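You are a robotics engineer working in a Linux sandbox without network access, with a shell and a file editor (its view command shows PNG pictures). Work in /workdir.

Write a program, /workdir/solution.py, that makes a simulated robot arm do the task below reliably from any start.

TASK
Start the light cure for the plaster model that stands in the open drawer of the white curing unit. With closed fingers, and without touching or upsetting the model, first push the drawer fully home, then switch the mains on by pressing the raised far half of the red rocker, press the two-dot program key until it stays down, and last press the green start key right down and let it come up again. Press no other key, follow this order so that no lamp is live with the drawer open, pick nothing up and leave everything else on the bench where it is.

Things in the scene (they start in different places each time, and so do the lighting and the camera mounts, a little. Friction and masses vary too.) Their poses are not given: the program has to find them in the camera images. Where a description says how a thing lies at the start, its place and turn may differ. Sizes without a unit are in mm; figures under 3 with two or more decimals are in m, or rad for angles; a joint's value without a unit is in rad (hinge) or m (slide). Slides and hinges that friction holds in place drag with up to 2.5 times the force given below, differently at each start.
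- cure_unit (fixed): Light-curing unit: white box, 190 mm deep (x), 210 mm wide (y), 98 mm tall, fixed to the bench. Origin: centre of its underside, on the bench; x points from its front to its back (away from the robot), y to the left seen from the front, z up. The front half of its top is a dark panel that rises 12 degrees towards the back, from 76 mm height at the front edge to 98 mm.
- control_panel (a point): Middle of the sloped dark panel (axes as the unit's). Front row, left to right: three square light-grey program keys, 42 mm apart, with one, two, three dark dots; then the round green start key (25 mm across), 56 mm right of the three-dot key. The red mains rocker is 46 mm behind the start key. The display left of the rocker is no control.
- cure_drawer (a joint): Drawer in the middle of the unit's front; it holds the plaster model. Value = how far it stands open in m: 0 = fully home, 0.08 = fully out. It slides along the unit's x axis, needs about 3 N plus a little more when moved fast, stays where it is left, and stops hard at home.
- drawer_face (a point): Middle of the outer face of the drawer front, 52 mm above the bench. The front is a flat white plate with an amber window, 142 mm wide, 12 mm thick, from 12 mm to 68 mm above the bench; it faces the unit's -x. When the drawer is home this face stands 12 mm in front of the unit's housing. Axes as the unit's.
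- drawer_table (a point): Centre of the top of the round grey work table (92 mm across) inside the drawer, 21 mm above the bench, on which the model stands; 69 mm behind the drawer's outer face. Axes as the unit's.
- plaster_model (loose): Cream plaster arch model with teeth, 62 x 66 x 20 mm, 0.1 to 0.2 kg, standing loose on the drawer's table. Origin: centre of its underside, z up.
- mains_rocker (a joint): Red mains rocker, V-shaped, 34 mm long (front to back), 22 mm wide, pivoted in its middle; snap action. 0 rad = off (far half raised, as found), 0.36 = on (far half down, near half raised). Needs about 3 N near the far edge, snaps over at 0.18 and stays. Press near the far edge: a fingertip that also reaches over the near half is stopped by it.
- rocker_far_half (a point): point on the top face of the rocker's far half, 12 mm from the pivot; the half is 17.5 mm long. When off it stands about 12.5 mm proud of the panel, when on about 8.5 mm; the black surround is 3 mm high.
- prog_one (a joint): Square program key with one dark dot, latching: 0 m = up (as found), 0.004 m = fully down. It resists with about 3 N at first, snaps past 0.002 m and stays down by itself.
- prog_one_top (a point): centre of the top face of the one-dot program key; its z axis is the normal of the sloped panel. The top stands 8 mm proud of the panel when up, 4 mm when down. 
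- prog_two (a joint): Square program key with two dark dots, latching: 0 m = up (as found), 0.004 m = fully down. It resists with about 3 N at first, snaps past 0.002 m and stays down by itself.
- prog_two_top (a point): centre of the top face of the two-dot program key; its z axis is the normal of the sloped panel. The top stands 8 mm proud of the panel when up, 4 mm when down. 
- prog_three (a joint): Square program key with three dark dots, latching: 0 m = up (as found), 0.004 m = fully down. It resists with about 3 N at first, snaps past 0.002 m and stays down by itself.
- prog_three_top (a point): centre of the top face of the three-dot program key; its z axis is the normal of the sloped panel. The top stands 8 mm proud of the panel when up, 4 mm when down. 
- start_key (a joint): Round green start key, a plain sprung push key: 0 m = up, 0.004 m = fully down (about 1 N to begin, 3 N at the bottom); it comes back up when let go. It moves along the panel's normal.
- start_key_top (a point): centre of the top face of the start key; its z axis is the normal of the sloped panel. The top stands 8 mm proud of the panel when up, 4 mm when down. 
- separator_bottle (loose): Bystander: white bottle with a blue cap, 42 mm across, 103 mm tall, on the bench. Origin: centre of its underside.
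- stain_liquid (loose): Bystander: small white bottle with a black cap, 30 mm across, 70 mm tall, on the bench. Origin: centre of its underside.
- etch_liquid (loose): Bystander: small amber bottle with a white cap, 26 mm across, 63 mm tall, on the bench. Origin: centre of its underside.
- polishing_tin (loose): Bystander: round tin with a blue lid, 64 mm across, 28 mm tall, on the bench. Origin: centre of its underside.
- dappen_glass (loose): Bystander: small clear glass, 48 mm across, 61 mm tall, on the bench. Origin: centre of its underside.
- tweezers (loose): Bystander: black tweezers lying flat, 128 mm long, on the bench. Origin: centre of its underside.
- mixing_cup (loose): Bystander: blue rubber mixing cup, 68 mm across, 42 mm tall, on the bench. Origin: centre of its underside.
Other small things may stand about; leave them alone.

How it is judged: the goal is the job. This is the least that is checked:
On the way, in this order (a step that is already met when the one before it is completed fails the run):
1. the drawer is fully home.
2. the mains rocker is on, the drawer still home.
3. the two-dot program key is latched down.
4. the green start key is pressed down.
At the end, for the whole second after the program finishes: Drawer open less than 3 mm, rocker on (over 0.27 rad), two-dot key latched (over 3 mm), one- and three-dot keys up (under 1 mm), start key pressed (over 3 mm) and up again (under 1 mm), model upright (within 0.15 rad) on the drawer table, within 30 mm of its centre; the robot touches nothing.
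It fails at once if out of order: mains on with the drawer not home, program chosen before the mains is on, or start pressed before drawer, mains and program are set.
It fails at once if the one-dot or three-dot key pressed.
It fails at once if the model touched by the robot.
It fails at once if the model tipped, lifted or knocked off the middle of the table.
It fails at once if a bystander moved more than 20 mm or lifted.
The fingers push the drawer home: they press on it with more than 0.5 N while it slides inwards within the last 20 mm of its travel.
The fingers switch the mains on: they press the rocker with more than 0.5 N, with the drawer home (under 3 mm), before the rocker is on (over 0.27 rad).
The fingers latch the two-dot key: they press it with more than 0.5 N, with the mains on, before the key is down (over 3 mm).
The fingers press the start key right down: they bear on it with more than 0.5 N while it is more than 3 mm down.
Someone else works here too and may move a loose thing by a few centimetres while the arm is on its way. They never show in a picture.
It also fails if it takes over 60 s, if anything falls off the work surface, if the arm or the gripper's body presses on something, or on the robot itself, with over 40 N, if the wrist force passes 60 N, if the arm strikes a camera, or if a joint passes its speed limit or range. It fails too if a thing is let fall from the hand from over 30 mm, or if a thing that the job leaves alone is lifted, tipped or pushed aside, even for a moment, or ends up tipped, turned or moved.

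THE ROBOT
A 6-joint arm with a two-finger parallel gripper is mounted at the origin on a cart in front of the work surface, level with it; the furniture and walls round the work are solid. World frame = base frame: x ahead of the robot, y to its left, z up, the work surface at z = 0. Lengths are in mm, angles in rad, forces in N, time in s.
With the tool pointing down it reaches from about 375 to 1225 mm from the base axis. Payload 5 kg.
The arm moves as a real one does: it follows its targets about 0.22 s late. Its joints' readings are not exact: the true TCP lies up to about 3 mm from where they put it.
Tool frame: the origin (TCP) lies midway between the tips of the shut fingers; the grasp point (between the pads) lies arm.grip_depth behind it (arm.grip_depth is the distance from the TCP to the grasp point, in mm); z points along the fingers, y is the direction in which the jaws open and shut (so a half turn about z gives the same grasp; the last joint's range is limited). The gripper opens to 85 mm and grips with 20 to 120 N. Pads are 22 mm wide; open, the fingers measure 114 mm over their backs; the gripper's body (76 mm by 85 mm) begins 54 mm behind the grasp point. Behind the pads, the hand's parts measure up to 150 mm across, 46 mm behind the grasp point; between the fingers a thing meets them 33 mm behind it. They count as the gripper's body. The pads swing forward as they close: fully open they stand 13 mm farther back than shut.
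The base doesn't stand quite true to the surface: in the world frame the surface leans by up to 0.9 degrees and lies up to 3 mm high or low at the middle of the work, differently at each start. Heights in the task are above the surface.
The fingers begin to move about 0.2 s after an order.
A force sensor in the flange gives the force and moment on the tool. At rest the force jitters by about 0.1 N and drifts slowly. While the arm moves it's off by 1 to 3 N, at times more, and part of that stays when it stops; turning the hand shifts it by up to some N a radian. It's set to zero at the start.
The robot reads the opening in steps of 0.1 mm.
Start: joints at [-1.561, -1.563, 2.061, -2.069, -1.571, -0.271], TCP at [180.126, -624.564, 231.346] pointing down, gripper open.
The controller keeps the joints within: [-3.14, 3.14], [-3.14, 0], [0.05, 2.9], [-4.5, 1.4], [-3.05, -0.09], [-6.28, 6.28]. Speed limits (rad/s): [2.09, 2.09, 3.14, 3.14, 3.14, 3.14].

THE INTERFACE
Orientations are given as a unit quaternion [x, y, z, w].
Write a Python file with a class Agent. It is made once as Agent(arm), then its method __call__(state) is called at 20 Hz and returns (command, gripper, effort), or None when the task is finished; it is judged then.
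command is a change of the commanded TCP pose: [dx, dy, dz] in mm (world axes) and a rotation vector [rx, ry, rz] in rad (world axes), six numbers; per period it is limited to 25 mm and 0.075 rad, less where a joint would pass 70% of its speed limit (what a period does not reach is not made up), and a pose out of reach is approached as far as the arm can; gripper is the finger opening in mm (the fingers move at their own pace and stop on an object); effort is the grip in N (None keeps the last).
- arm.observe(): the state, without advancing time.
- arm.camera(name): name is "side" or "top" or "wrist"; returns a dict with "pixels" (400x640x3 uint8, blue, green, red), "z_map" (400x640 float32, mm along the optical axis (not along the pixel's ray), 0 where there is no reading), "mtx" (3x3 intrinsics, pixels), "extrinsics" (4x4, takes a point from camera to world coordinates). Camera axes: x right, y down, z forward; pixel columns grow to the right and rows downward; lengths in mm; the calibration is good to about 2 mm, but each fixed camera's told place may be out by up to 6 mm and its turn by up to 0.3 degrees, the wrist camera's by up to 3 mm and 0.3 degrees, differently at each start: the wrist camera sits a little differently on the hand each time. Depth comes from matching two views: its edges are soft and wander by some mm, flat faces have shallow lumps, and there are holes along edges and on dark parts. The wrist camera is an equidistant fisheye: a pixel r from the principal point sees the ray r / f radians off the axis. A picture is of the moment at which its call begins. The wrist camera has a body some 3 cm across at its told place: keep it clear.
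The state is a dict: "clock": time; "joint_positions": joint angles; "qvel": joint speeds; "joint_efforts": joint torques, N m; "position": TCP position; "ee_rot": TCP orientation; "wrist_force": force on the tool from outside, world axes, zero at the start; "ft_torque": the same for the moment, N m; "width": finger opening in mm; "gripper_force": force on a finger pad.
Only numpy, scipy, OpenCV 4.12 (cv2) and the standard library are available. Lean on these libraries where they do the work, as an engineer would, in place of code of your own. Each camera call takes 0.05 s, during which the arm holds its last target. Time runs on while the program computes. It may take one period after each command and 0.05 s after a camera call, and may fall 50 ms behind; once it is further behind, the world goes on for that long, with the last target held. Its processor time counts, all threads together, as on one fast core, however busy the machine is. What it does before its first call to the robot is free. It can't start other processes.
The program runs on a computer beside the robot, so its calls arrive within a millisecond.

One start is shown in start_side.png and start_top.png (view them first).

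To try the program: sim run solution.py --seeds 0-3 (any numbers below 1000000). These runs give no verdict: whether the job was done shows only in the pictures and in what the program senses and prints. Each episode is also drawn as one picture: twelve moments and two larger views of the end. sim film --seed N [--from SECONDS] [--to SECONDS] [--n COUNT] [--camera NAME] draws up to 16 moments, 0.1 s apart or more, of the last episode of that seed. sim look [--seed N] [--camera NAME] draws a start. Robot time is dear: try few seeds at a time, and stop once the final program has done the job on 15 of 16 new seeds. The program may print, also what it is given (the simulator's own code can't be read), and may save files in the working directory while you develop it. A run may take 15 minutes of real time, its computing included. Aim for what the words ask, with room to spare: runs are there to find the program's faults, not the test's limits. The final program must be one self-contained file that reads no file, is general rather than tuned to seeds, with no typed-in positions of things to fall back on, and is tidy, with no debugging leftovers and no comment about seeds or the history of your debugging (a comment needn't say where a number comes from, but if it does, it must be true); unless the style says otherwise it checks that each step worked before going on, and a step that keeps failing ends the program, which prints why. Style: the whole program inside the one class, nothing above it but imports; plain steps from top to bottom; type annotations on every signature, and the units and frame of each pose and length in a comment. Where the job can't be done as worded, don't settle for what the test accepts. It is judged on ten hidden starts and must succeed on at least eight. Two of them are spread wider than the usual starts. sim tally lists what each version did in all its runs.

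View /workdir/start_side.png

View /workdir/start_top.png

```bash
cd /workdir; ls -la; sim --help; sim run --help; sim look --help; sim film --help; nproc
```

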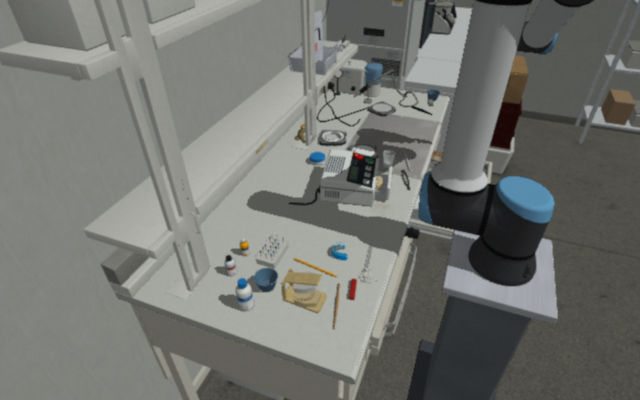

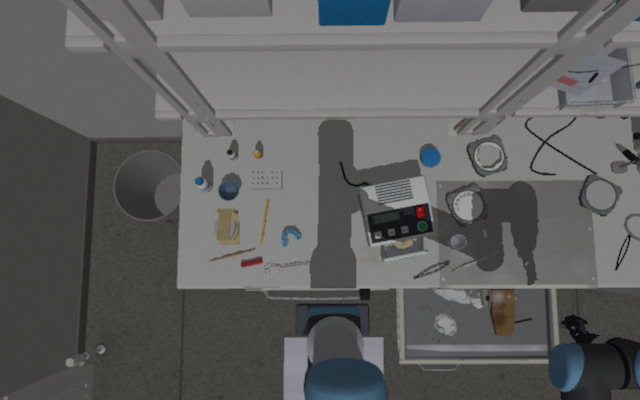

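```text
total 632
drwxr-xr-x  3 agent agent   4096 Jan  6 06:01 .
drwxr-xr-x 23 root  root    4096 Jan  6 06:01 ..
drwxr-xr-x  2 agent agent   4096 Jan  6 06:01 pics
-rw-r--r--  1 agent agent 329965 Jan  1  1970 start_side.png
-rw-r--r--  1 agent agent 303032 Jan  1  1970 start_top.png
usage: sim [-h] {run,look,film,tally} ...

positional arguments:
  {run,look,film,tally}

options:
  -h, --help            show this help message and exit
usage: sim run [-h] [--seeds SEEDS] [--film] program

positional arguments:
  program

options:
  -h, --help     show this help message and exit
  --seeds SEEDS
  --film
usage: sim look [-h] [--seed SEED] [--camera CAMERA]

options:
  -h, --help       show this help message and exit
  --seed SEED
  --camera CAMERA
usage: sim film [-h] [--seed SEED] [--from START] [--to STOP] [--n N]
                [--camera CAMERA]

options:
  -h, --help       show this help message and exit
  --seed SEED
  --from START
  --to STOP
  --n N
  --camera CAMERA
4
```

```bash
cd /workdir; for s in 1 2 3 4 5 6; do sim look --seed $s --camera top; done; sim look --seed 1 --camera wrist; ls pics; python3 -c "import cv2,scipy,numpy;print(cv2.__version__,scipy.__version__,numpy.__version__)"; python3 -c "import matplotlib"
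cat > probe.py <<'E'
import numpy as np, pickle, os
class Agent:
    def __init__(s, arm):
        s.arm=arm
    def __call__(s, st):
        print(st, s.arm.grip_depth, [a for a in dir(s.arm) if a[0]!='_'])
        d={n:s.arm.camera(n) for n in ("top","side","wrist")}
        for n in d: print(n,d[n]['mtx'],d[n]['extrinsics'])
        d['st']=st
        i=0
        while os.path.exists(f'p{i}.pkl'): i+=1
        pickle.dump(d,open(f'p{i}.pkl','wb'))
        return None
E
sim run probe.py --seeds 0
```

```text
picture: /workdir/pics/look_1.png
picture: /workdir/pics/look_2.png
picture: /workdir/pics/look_3.png
picture: /workdir/pics/look_4.png
picture: /workdir/pics/look_5.png
picture: /workdir/pics/look_6.png
picture: /workdir/pics/look_7.png
look_1.png
look_2.png
look_3.png
look_4.png
look_5.png
look_6.png
look_7.png
4.12.0 1.16.1 2.3.5
seed 0: ran (1.45 s)
  peaks (forces smoothed over 0.04 s; joint_speed as a share of its limit): {'wrist_N': 0.03, 'joint_speed': 0.0}
  printed:
    {'clock': 0.0, 'joint_positions': array([-1.56102058, -1.56331123,  2.06123935, -2.06879225, -1.57080086,
           -0.27105342]), 'qvel': array([ 3.57795032e-04, -2.80018441e-04, -1.52534734e-03,  3.69498564e-04,
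           -1.01953470e-03,  7.49125854e-05]), 'joint_efforts': array([-2.21244523e-01, -4.11979073e+01, -4.16293262e+01, -4.17326433e+00,
           -1.78388929e-02,  1.82669726e-02]), 'position': array([ 180.11256646, -624.54286466,  231.3277858 ]), 'ee_rot': array([ 7.99109639e-01, -6.01185316e-01,  1.88446213e-05,  2.82696985e-05]), 'wrist_force': array([0., 0., 0.]), 'ft_torque': array([-3.44680031e-05, -4.84975816e-04,  2.93366915e-04]), 'gripper_force': 0.0, 'width': 85.36200000000001} 18.700000000000003 ['Unreachable', 'camera', 'grip_depth', 'observe']
    top [[447.5225553    0.         323.98233597]
     [  0.         447.5225553  199.00078108]
     [  0.           0.           1.        ]] [[ 2.65882791e-03 -9.94111388e-01  1.08330419e-01  4.43057462e+02]
     [-9.99975041e-01 -1.93400075e-03  6.79540785e-03  1.83393413e+01]
     [-6.54588121e-03 -1.08345783e-01 -9.94091717e-01  1.46777055e+03]
     [ 0.00000000e+00  0.00000000e+00  0.00000000e+00  1.00000000e+00]]
    side [[408.73010169   0.         320.99060088]
     [  0.         408.73010169 197.95793977]
     [  0.           0.           1.        ]] [[-9.31118190e-01 -2.10270629e-01  2.98001979e-01  1.76501404e+02]
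     [-3.64445219e-01  5.67988140e-01 -7.37949290e-01  9.80729234e+02]
     [-1.40925285e-02 -7.95723403e-01 -6.05496215e-01  8.96692098e+02]
     [ 0.00000000e+00  0.00000000e+00  0.00000000e+00  1.00000000e+00]]
    wrist [[356.15311504   0.         316.58495168]
     [  0.         356.15311504 193.43327586]
     [  0.           0.           1.        ]] [[-9.60704049e-01 -2.62305161e-01 -9.07949991e-02  2.16862641e+02]
     [-2.77574716e-01  9.07759919e-01  3.14522187e-01 -7.03529253e+02]
     [-8.07318780e-05  3.27365135e-01 -9.44897911e-01  3.74318609e+02]
     [ 0.00000000e+00  0.00000000e+00  0.00000000e+00  1.00000000e+00]]
1 run
Traceback (most recent call last):
  File "<string>", line 1, in <module>
    import matplotlib
ModuleNotFoundError: No module named 'matplotlib'
```

```bash
cd /workdir; python3 -c "
import cv2,numpy as np
im=[cv2.imread(f'pics/look_{i}.png') for i in range(1,7)]
print(im[0].shape)
cv2.imwrite('m.png',np.vstack([np.hstack(im[i:i+2]) for i in (0,2,4)]))
import pickle
d=pickle.load(open('p0.pkl','rb'))
t=d['top']; 
z=t['z_map'];K=t['mtx'];T=t['extrinsics']
v,u=np.mgrid[:400,:640]
P=np.stack([(u-K[0,2])/K[0,0]*z,(v-K[1,2])/K[1,1]*z,z],-1)@T[:3,:3].T+T[:3,3]
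h=cv2.applyColorMap(np.clip((P[...,2]+20)*1.8,0,255).astype('u1'),cv2.COLORMAP_TURBO);h[z==0]=0
a=np.hstack([t['pixels'][140:300,320:480],h[140:300,320:480]])
cv2.imwrite('n.png',cv2.resize(a,None,fx=4,fy=4,interpolation=cv2.INTER_CUBIC))
print(P[90,330],P[110,330],P[40,330],P[130,330],P[280,330],P[20,200])
"
```

View /workdir/m.png

View /workdir/n.png

View /workdir/pics/look_7.png

```text
(400, 640, 3)
[887.03871624  10.51124313 241.85110413] [829.20674191  10.43359481 240.65913839] [821.92758566  13.44407797 683.30772633] [834.07458071   8.84543185   6.96131023] [339.7552855    8.23338482   4.34573853] [860.7243741  253.62196927 683.27747541]
```

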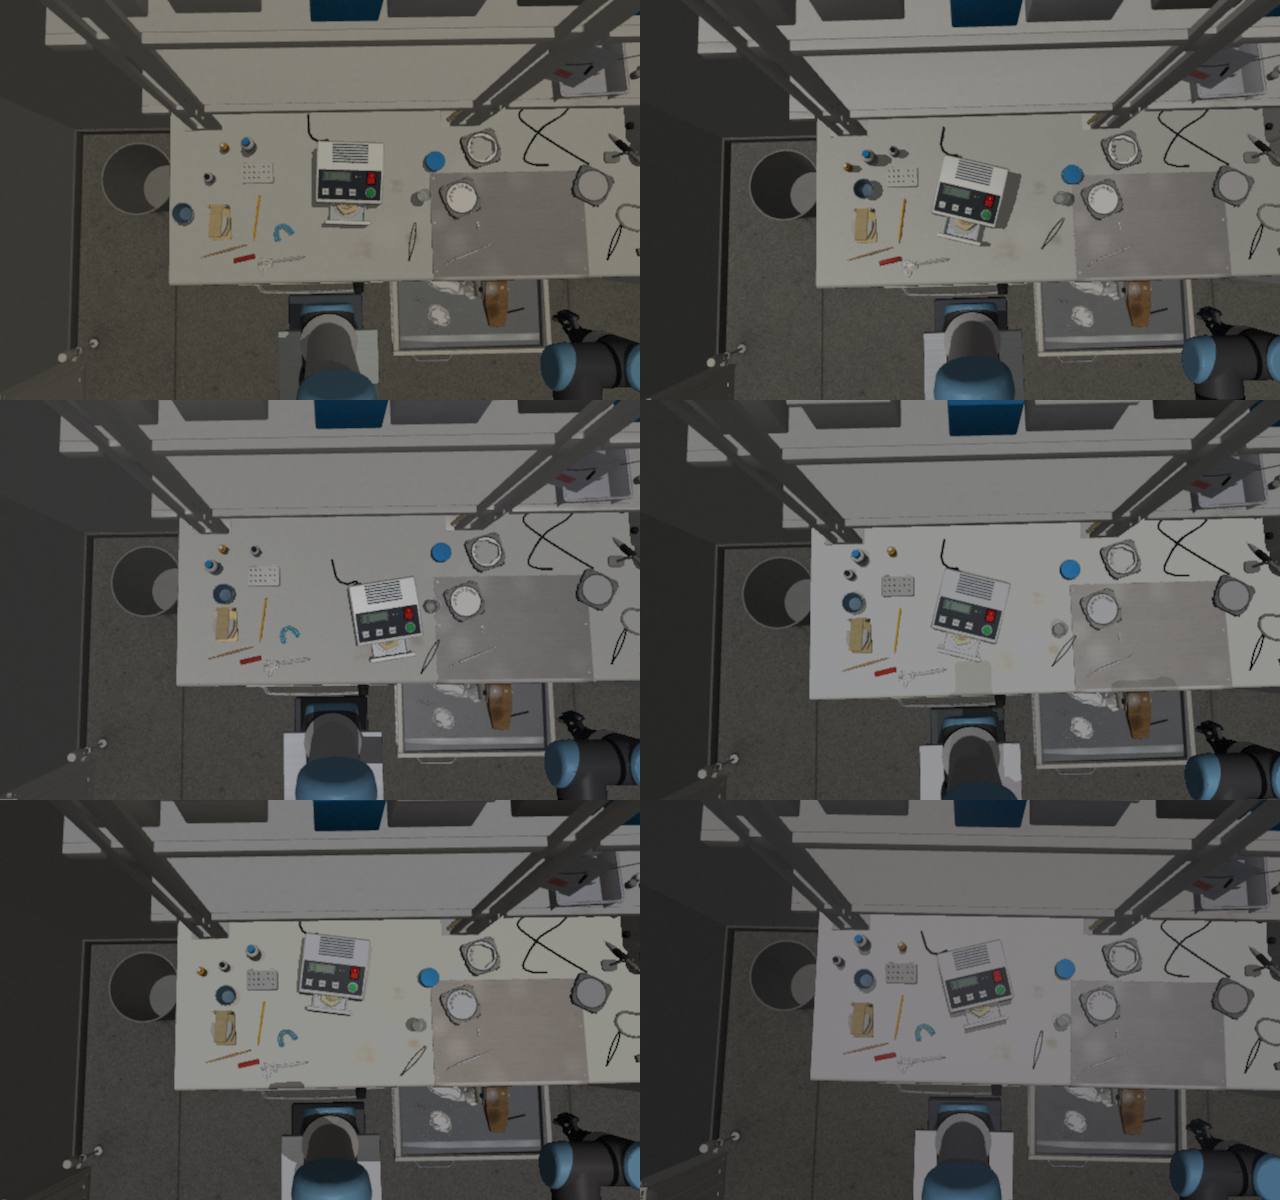

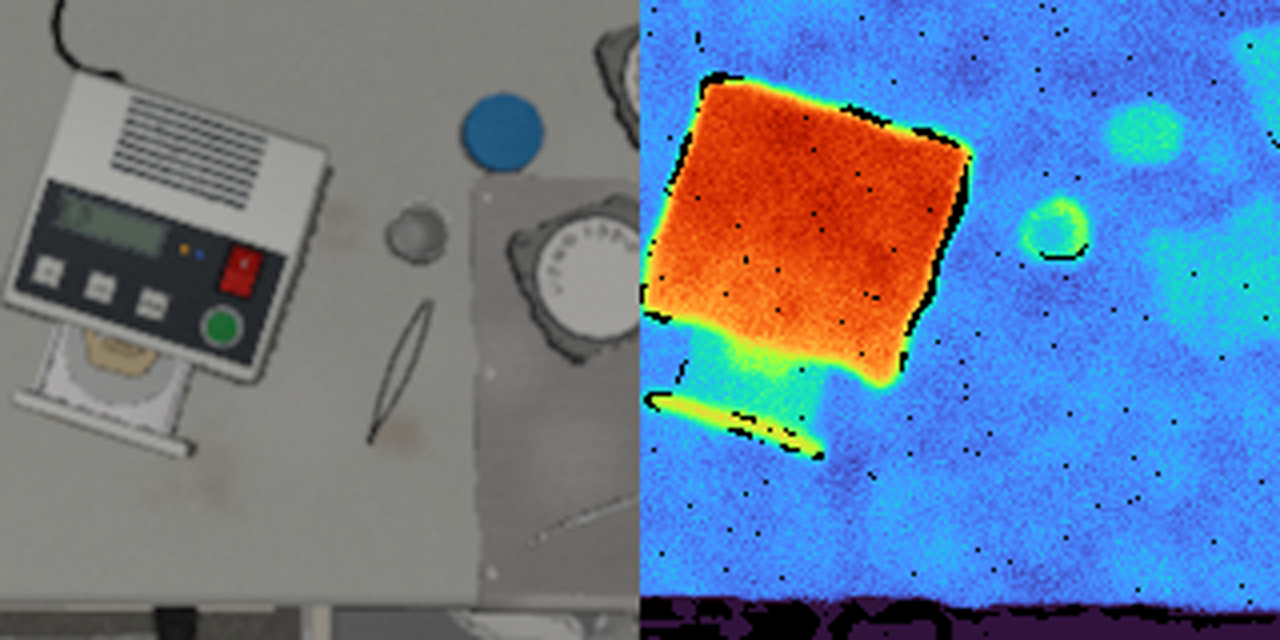

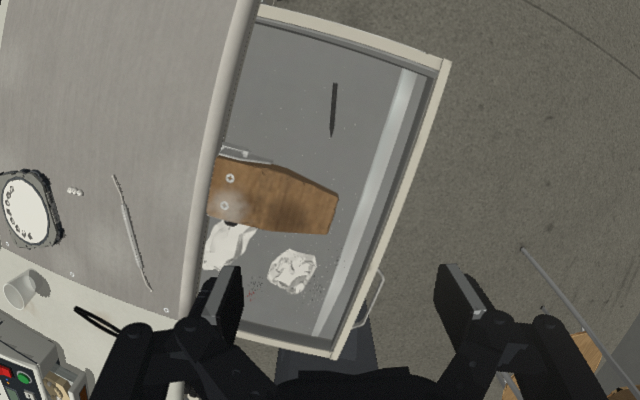

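```bash
cd /workdir; cat > fk.py <<'E'
import numpy as np
def fk(q,d=(180.7,0,0,174.15,119.85,116.55),a=(0,-612.7,-571.55,0,0,0)):
    al=(np.pi/2,0,0,np.pi/2,-np.pi/2,0); T=np.diag([-1.,-1,1,1]); out=[]
    for i in range(6):
        c,s,ca,sa=np.cos(q[i]),np.sin(q[i]),np.cos(al[i]),np.sin(al[i])
        T=T@np.array([[c,-s*ca,s*sa,a[i]*c],[s,c*ca,-c*sa,a[i]*s],[0,sa,ca,d[i]],[0,0,0,1]]); out.append(T)
    return out
if __name__=='__main__':
    for T in fk([-1.561,-1.5633,2.0612,-2.0688,-1.5708,-0.271]): print(T[:3,3].round(1))
E
python3 fk.py
cat > probe.py <<'E'
import numpy as np, pickle, os, cv2
from scipy.spatial.transform import Rotation as R
class Agent:
    def __init__(s, arm):
        s.arm=arm; s.g=s.run()
    def __call__(s, st):
        s.st=st
        c=next(s.g,None)
        return None if c is None else (c,0.,40.)
    def move(s,p,r,v=300):
        dp=p-s.st['position']; dr=(r*R.from_quat(s.st['ee_rot']).inv()).as_rotvec()
        n=int(max(np.linalg.norm(dp)/v,np.linalg.norm(dr)/0.7,0.4)*20)
        k=np.diff((1-np.cos(np.linspace(0,np.pi,n+1)))/2)
        for w in k: yield np.r_[dp*w,dr*w]
        for i in range(12): yield np.zeros(6)
        print(round(s.st['clock'],2),'err',(s.st['position']-p).round(2),(r*R.from_quat(s.st['ee_rot']).inv()).magnitude().round(4),s.st['joint_positions'].round(2),s.st['wrist_force'].round(1),s.st['width'])
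    def run(s):
        t=s.arm.camera('top'); d={'top':t}
        z=t['z_map'];K=t['mtx'];T=t['extrinsics']
        v,u=np.mgrid[:400,:640]
        P=np.stack([(u-K[0,2])/K[0,0]*z,(v-K[1,2])/K[1,1]*z,z],-1)@T[:3,:3].T+T[:3,3]
        h=cv2.cvtColor(t['pixels'],cv2.COLOR_BGR2HSV)
        ok=(z>0)&(P[...,2]>70)&(P[...,2]<125)&(h[...,1]>120)&(h[...,2]>40)&(abs(P[...,1])<350)&(P[...,0]>350)&(P[...,0]<800)
        g=np.median(P[ok&(abs(h[...,0]-65.)<15)],0); r=np.median(P[ok&((h[...,0]<6)|(h[...,0]>174))],0)
        yaw=np.arctan2(*(r-g)[1::-1]); print(g,r,yaw)
        U=R.from_euler('z',yaw)
        def tool(t): return U*R.from_euler('y',-t)*R.from_euler('y',np.pi)
        c=g+U.apply([0,77,0])
        for i,(off,t) in enumerate([([-20,0,130],0.0),([10,0,70],0.21),([-60,0,70],0.21)]):
            yield from s.move(c+U.apply(off),tool(t))
            d[i]=s.arm.camera('wrist'); d[f'st{i}']=s.st
            d[f'side{i}']=s.arm.camera('side')
        yield from s.move(np.array([350,-80,180.]),tool(0.21))
        yield from s.move(np.array([350,-80,110.]),tool(0.21))
        d['side3']=s.arm.camera('side')
        i=0
        while os.path.exists(f'p{i}.pkl'): i+=1
        pickle.dump(d,open(f'p{i}.pkl','wb'))
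E
sim run probe.py --seeds 0; ls . pics
```

```text
[  0.    0.  180.7]
[  0.   -4.6 793.4]
[   5.  -506.7  520.4]
[ 179.1 -505.   520.4]
[ 180.3 -624.9  520.4]
[ 180.3 -624.9  403.9]
seed 0: stopped at 3.75 s: the program stopped with an error, or used up its computing time (3.75 s)
  peaks (forces smoothed over 0.04 s; joint_speed as a share of its limit): {'wrist_N': 0.5, 'joint_speed': 0.55}
  printed:
    Traceback (most recent call last):
      File "/workdir/probe.py", line 8, in __call__
        c=next(s.g,None)
      File "/workdir/probe.py", line 30, in run
        yield from s.move(c+U.apply(off),tool(t))
      File "/workdir/probe.py", line 16, in move
        print(round(s.st['clock'],2),'err',(s.st['position']-p).round(2),(r*R.from_quat(s.st['ee_rot']).inv()).magnitude().round(4),s.st['joint_positions'].round(2),s.st['wrist_force'].round(1),s.st['width'])
                                                                         ^^^^^^^^^^^^^^^^^^^^^^^^^^^^^^^^^^^^^^^^^^^^^^^^^^^^^^^
    AttributeError: 'float' object has no attribute 'round'
    [ 524.93453681 -128.84516995   92.51108154] [ 567.17563412 -143.33868549  103.20172025] -0.33052725383884807
seed 0 drawn, picture: /workdir/pics/film_2_0.png
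1 run
.:
fk.py
m.png
n.png
p0.pkl
pics
probe.py
start_side.png
start_top.png

pics:
film_2_0.png
look_1.png
look_2.png
look_3.png
look_4.png
look_5.png
look_6.png
look_7.png
```

```bash
cd /workdir; sed -i 's/\.magnitude()\.round(4)/.magnitude()/' probe.py; sim run probe.py --seeds 0; python3 -c "
import cv2,numpy as np,pickle
d=pickle.load(open('p1.pkl','rb'))
rows=[]
for i in range(3):
  z=d[i]['z_map'];h=cv2.applyColorMap(np.clip((z-120)*.8,0,255).astype('u1'),cv2.COLORMAP_TURBO);h[z==0]=0
  rows.append(np.hstack([d[i]['pixels'],h]))
rows.append(np.hstack([d['side1']['pixels'],d['side3']['pixels']]))
cv2.imwrite('m.png',np.vstack(rows))"
```

View /workdir/m.png

```text
seed 0: ran (9.5 s)
  peaks (forces smoothed over 0.04 s; joint_speed as a share of its limit): {'wrist_N': 2.27, 'joint_speed': 0.55}
  printed:
    [ 524.93453681 -128.84516995   92.51108154] [ 567.17563412 -143.33868549  103.20172025] -0.33052725383884807
    3.75 err [-0.05 -0.1  -0.01] 0.0002703564713043327 [-0.43 -1.77  2.26 -2.06 -1.57  3.05] [ 2.1 -8.1 -0.4] 0.0
    4.85 err [-0.05  0.1   0.24] 0.0009544378210386893 [-0.43 -1.7   2.4  -2.48 -1.55  3.04] [ 2.2 -8.3  0.9] 0.0
    5.95 err [ 0.37 -0.11 -0.21] 0.0009423018436423788 [-0.45 -1.85  2.51 -2.44 -1.55  3.03] [ 2.9 -8.2  0.8] 0.0
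    7.15 err [0.17 0.13 0.04] 0.00011309329549606032 [-0.82 -2.31  2.65 -2.1  -1.47  2.66] [ 2.4 -7.9  0.9] 0.0
    8.15 err [-0.41 -0.06  0.24] 0.00013472136510834406 [-0.83 -2.19  2.76 -2.33 -1.47  2.66] [ 2.5 -7.9  1.1] 0.0
seed 0 drawn, picture: /workdir/pics/film_3_0.png
1 run
```

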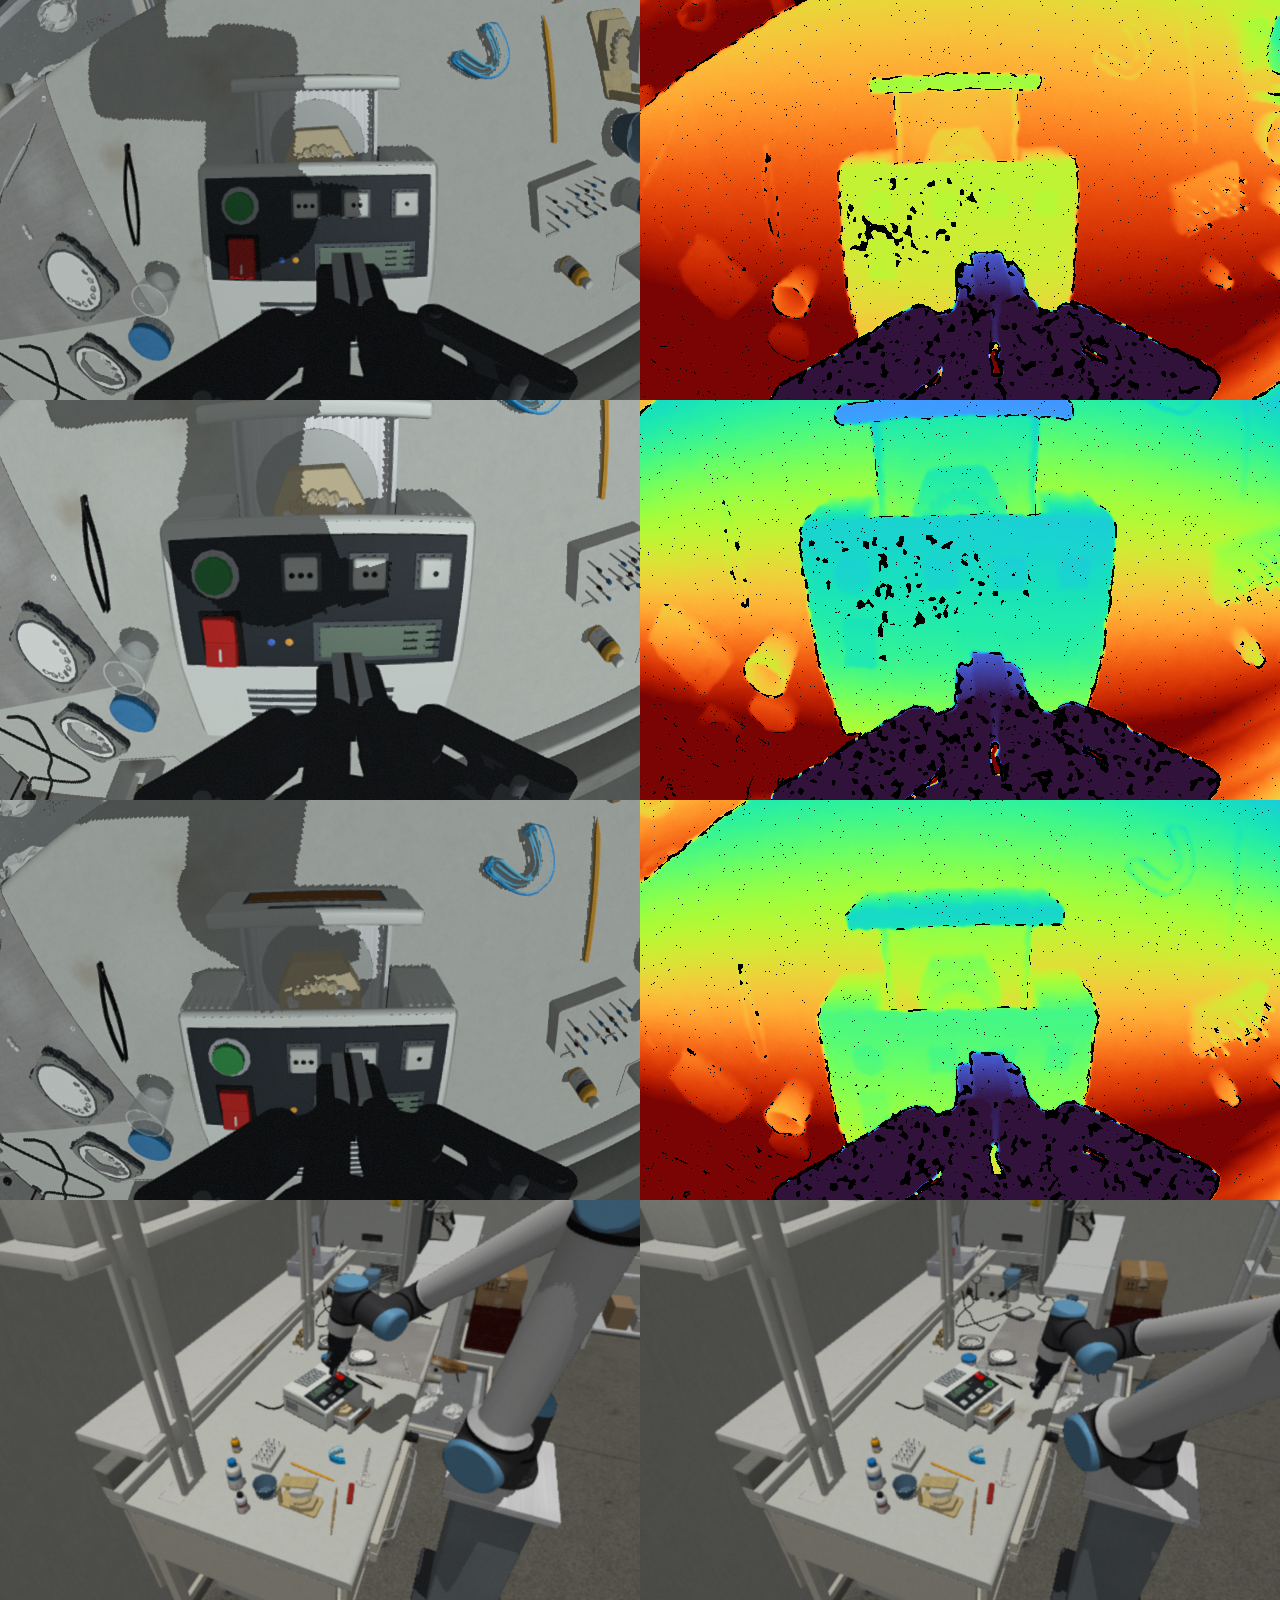

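```bash
cd /workdir; cat > an.py <<'E'
import cv2,numpy as np,pickle
from scipy.spatial.transform import Rotation as R
d=pickle.load(open('p1.pkl','rb'))
def cloud(t):
    z=t['z_map'];K=t['mtx'];T=t['extrinsics']
    v,u=np.mgrid[:400,:640]; a=(u-K[0,2])/K[0,0]; b=(v-K[1,2])/K[1,1]; r=np.hypot(a,b)+1e-9
    s=np.tan(r)/r
    P=np.stack([a*s*z,b*s*z,z],-1)@T[:3,:3].T+T[:3,3]; P[z==0]=np.nan
    return P
def proj(t,P):
    T=t['extrinsics'];K=t['mtx'];c=(P-T[:3,3])@T[:3,:3]; r=np.hypot(c[...,0],c[...,1]); s=np.arctan2(r,c[...,2])/r
    return (c[...,0]*s*K[0,0]+K[0,2]).astype('f4'),(c[...,1]*s*K[1,1]+K[1,2]).astype('f4')
rows=[]
for i in range(3):
    t=d[i];P=cloud(t);h=cv2.cvtColor(t['pixels'],cv2.COLOR_BGR2HSV)
    ok=(P[...,2]>70)&(P[...,2]<125)&(h[...,1]>110)&(h[...,2]>25)
    gm=ok&(abs(h[...,0]-65.)<15); rm=ok&((h[...,0]<6)|(h[...,0]>174))
    g=np.median(P[gm],0); r=np.median(P[rm],0); print(g,r,np.median(h[gm],0),np.median(h[rm],0))
    yaw=-0.31
    F=R.from_euler('ZY',[yaw,-np.radians(12)]).as_matrix()
    X,Y=np.meshgrid(np.arange(90,-50,-.35),np.arange(190,-50,-.35),indexing='ij')
    W=np.stack([X,Y,0*X],-1)@F.T+g
    mx,my=proj(t,W)
    im=cv2.remap(t['pixels'],mx,my,1)
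    L=(P-g)@F
    H=cv2.remap(L[...,2].astype('f4'),mx,my,0)
    hh=cv2.applyColorMap(np.clip((np.nan_to_num(H)+14)*12,0,255).astype('u1'),cv2.COLORMAP_TURBO);hh[np.isnan(H)]=0
    rows.append(np.hstack([im,hh]))
    st=d[f'st{i}'];Tl=(P-st['position'])@R.from_quat(st['ee_rot']).as_matrix()
    for lo,hi in((-6,2),(-15,-6),(-30,-15)):
        m=(Tl[...,2]>lo)&(Tl[...,2]<hi)&(abs(Tl[...,0])<30)&(abs(Tl[...,1])<30)
        print('  tip',lo,np.percentile(Tl[m],[2,50,98],axis=0).T.round(1).tolist())
    Q=(P-g*[1,1,0])@R.from_euler('z',yaw).as_matrix()
    m=(Q[...,0]<-45)&(Q[...,0]>-140)&(abs(Q[...,1]-77)<60)&(Q[...,2]>55)
    print('  drawer',np.percentile(Q[m],[2,10,50,90,98],axis=0).T.round(1).tolist())
    m=(Q[...,0]<-45)&(Q[...,0]>-160)&(abs(Q[...,1]-77)>85)&(abs(Q[...,1]-77)<120)
    print('  bench',np.percentile(Q[m][:,2],[2,10,50,90,98]).round(1))
cv2.imwrite('m.png',np.vstack(rows))
E
python3 an.py
```

View /workdir/m.png

```text
[ 523.80717609 -129.66864184   93.56717162] [ 565.68771359 -142.96462664  103.62459677] [ 68. 166.  60.] [  1. 206.  77.]
  tip -6 [[-20.5, 6.5, 10.2], [-14.0, 0.7, 18.4], [-5.8, -2.8, 1.3]]
  tip -15 [[-10.3, 10.2, 11.6], [-12.4, 0.4, 16.2], [-14.9, -11.5, -6.6]]
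  tip -30 [[-4.1, 9.7, 11.2], [-12.8, 0.1, 13.2], [-29.7, -22.6, -15.4]]
  drawer [[-103.9, -102.6, -98.1, -93.3, -92.0], [19.4, 28.3, 74.3, 122.6, 132.2], [57.2, 64.2, 71.1, 72.4, 73.1]]
  bench [1.3 2.1 3.6 5.2 6.1]
[ 522.8387436  -129.31564656   93.73653969] [ 564.357979   -142.29264321  103.44214392] [ 68. 166.  66.] [  1. 202. 160.]
  tip -6 [[-11.2, 5.6, 9.9], [-13.2, -0.1, 16.8], [-5.8, -3.2, 1.4]]
  tip -15 [[-4.0, 10.1, 11.4], [-13.2, -0.7, 14.9], [-14.8, -11.4, -6.8]]
  tip -30 [[-3.9, 9.9, 11.2], [-12.1, -0.8, 13.1], [-29.7, -23.0, -15.4]]
  drawer [[-102.3, -100.9, -97.1, -92.9, -91.7], [19.0, 26.9, 72.2, 122.4, 131.6], [59.7, 67.9, 71.4, 72.6, 73.2]]
  bench [1.6 2.3 3.9 5.4 6.6]
[ 522.32835042 -129.09341084   93.84055306] [ 561.85014847 -142.65358668  103.5004364 ] [ 68. 164. 112.] [  1. 205. 143.]
  tip -6 [[-15.6, 5.7, 9.9], [-13.2, -3.6, 17.5], [-5.9, -2.2, 1.7]]
  tip -15 [[-3.8, 10.2, 11.3], [-12.8, -1.6, 12.7], [-14.9, -11.4, -6.6]]
  tip -30 [[1.0, 10.1, 11.5], [-12.4, 0.1, 13.4], [-29.8, -22.8, -15.5]]
  drawer [[-102.9, -96.1, -81.5, -66.9, -59.6], [25.1, 39.0, 80.3, 120.2, 132.0], [62.3, 72.1, 224.3, 243.5, 248.0]]
  bench [1.9 2.7 4.2 5.7 6.7]
```

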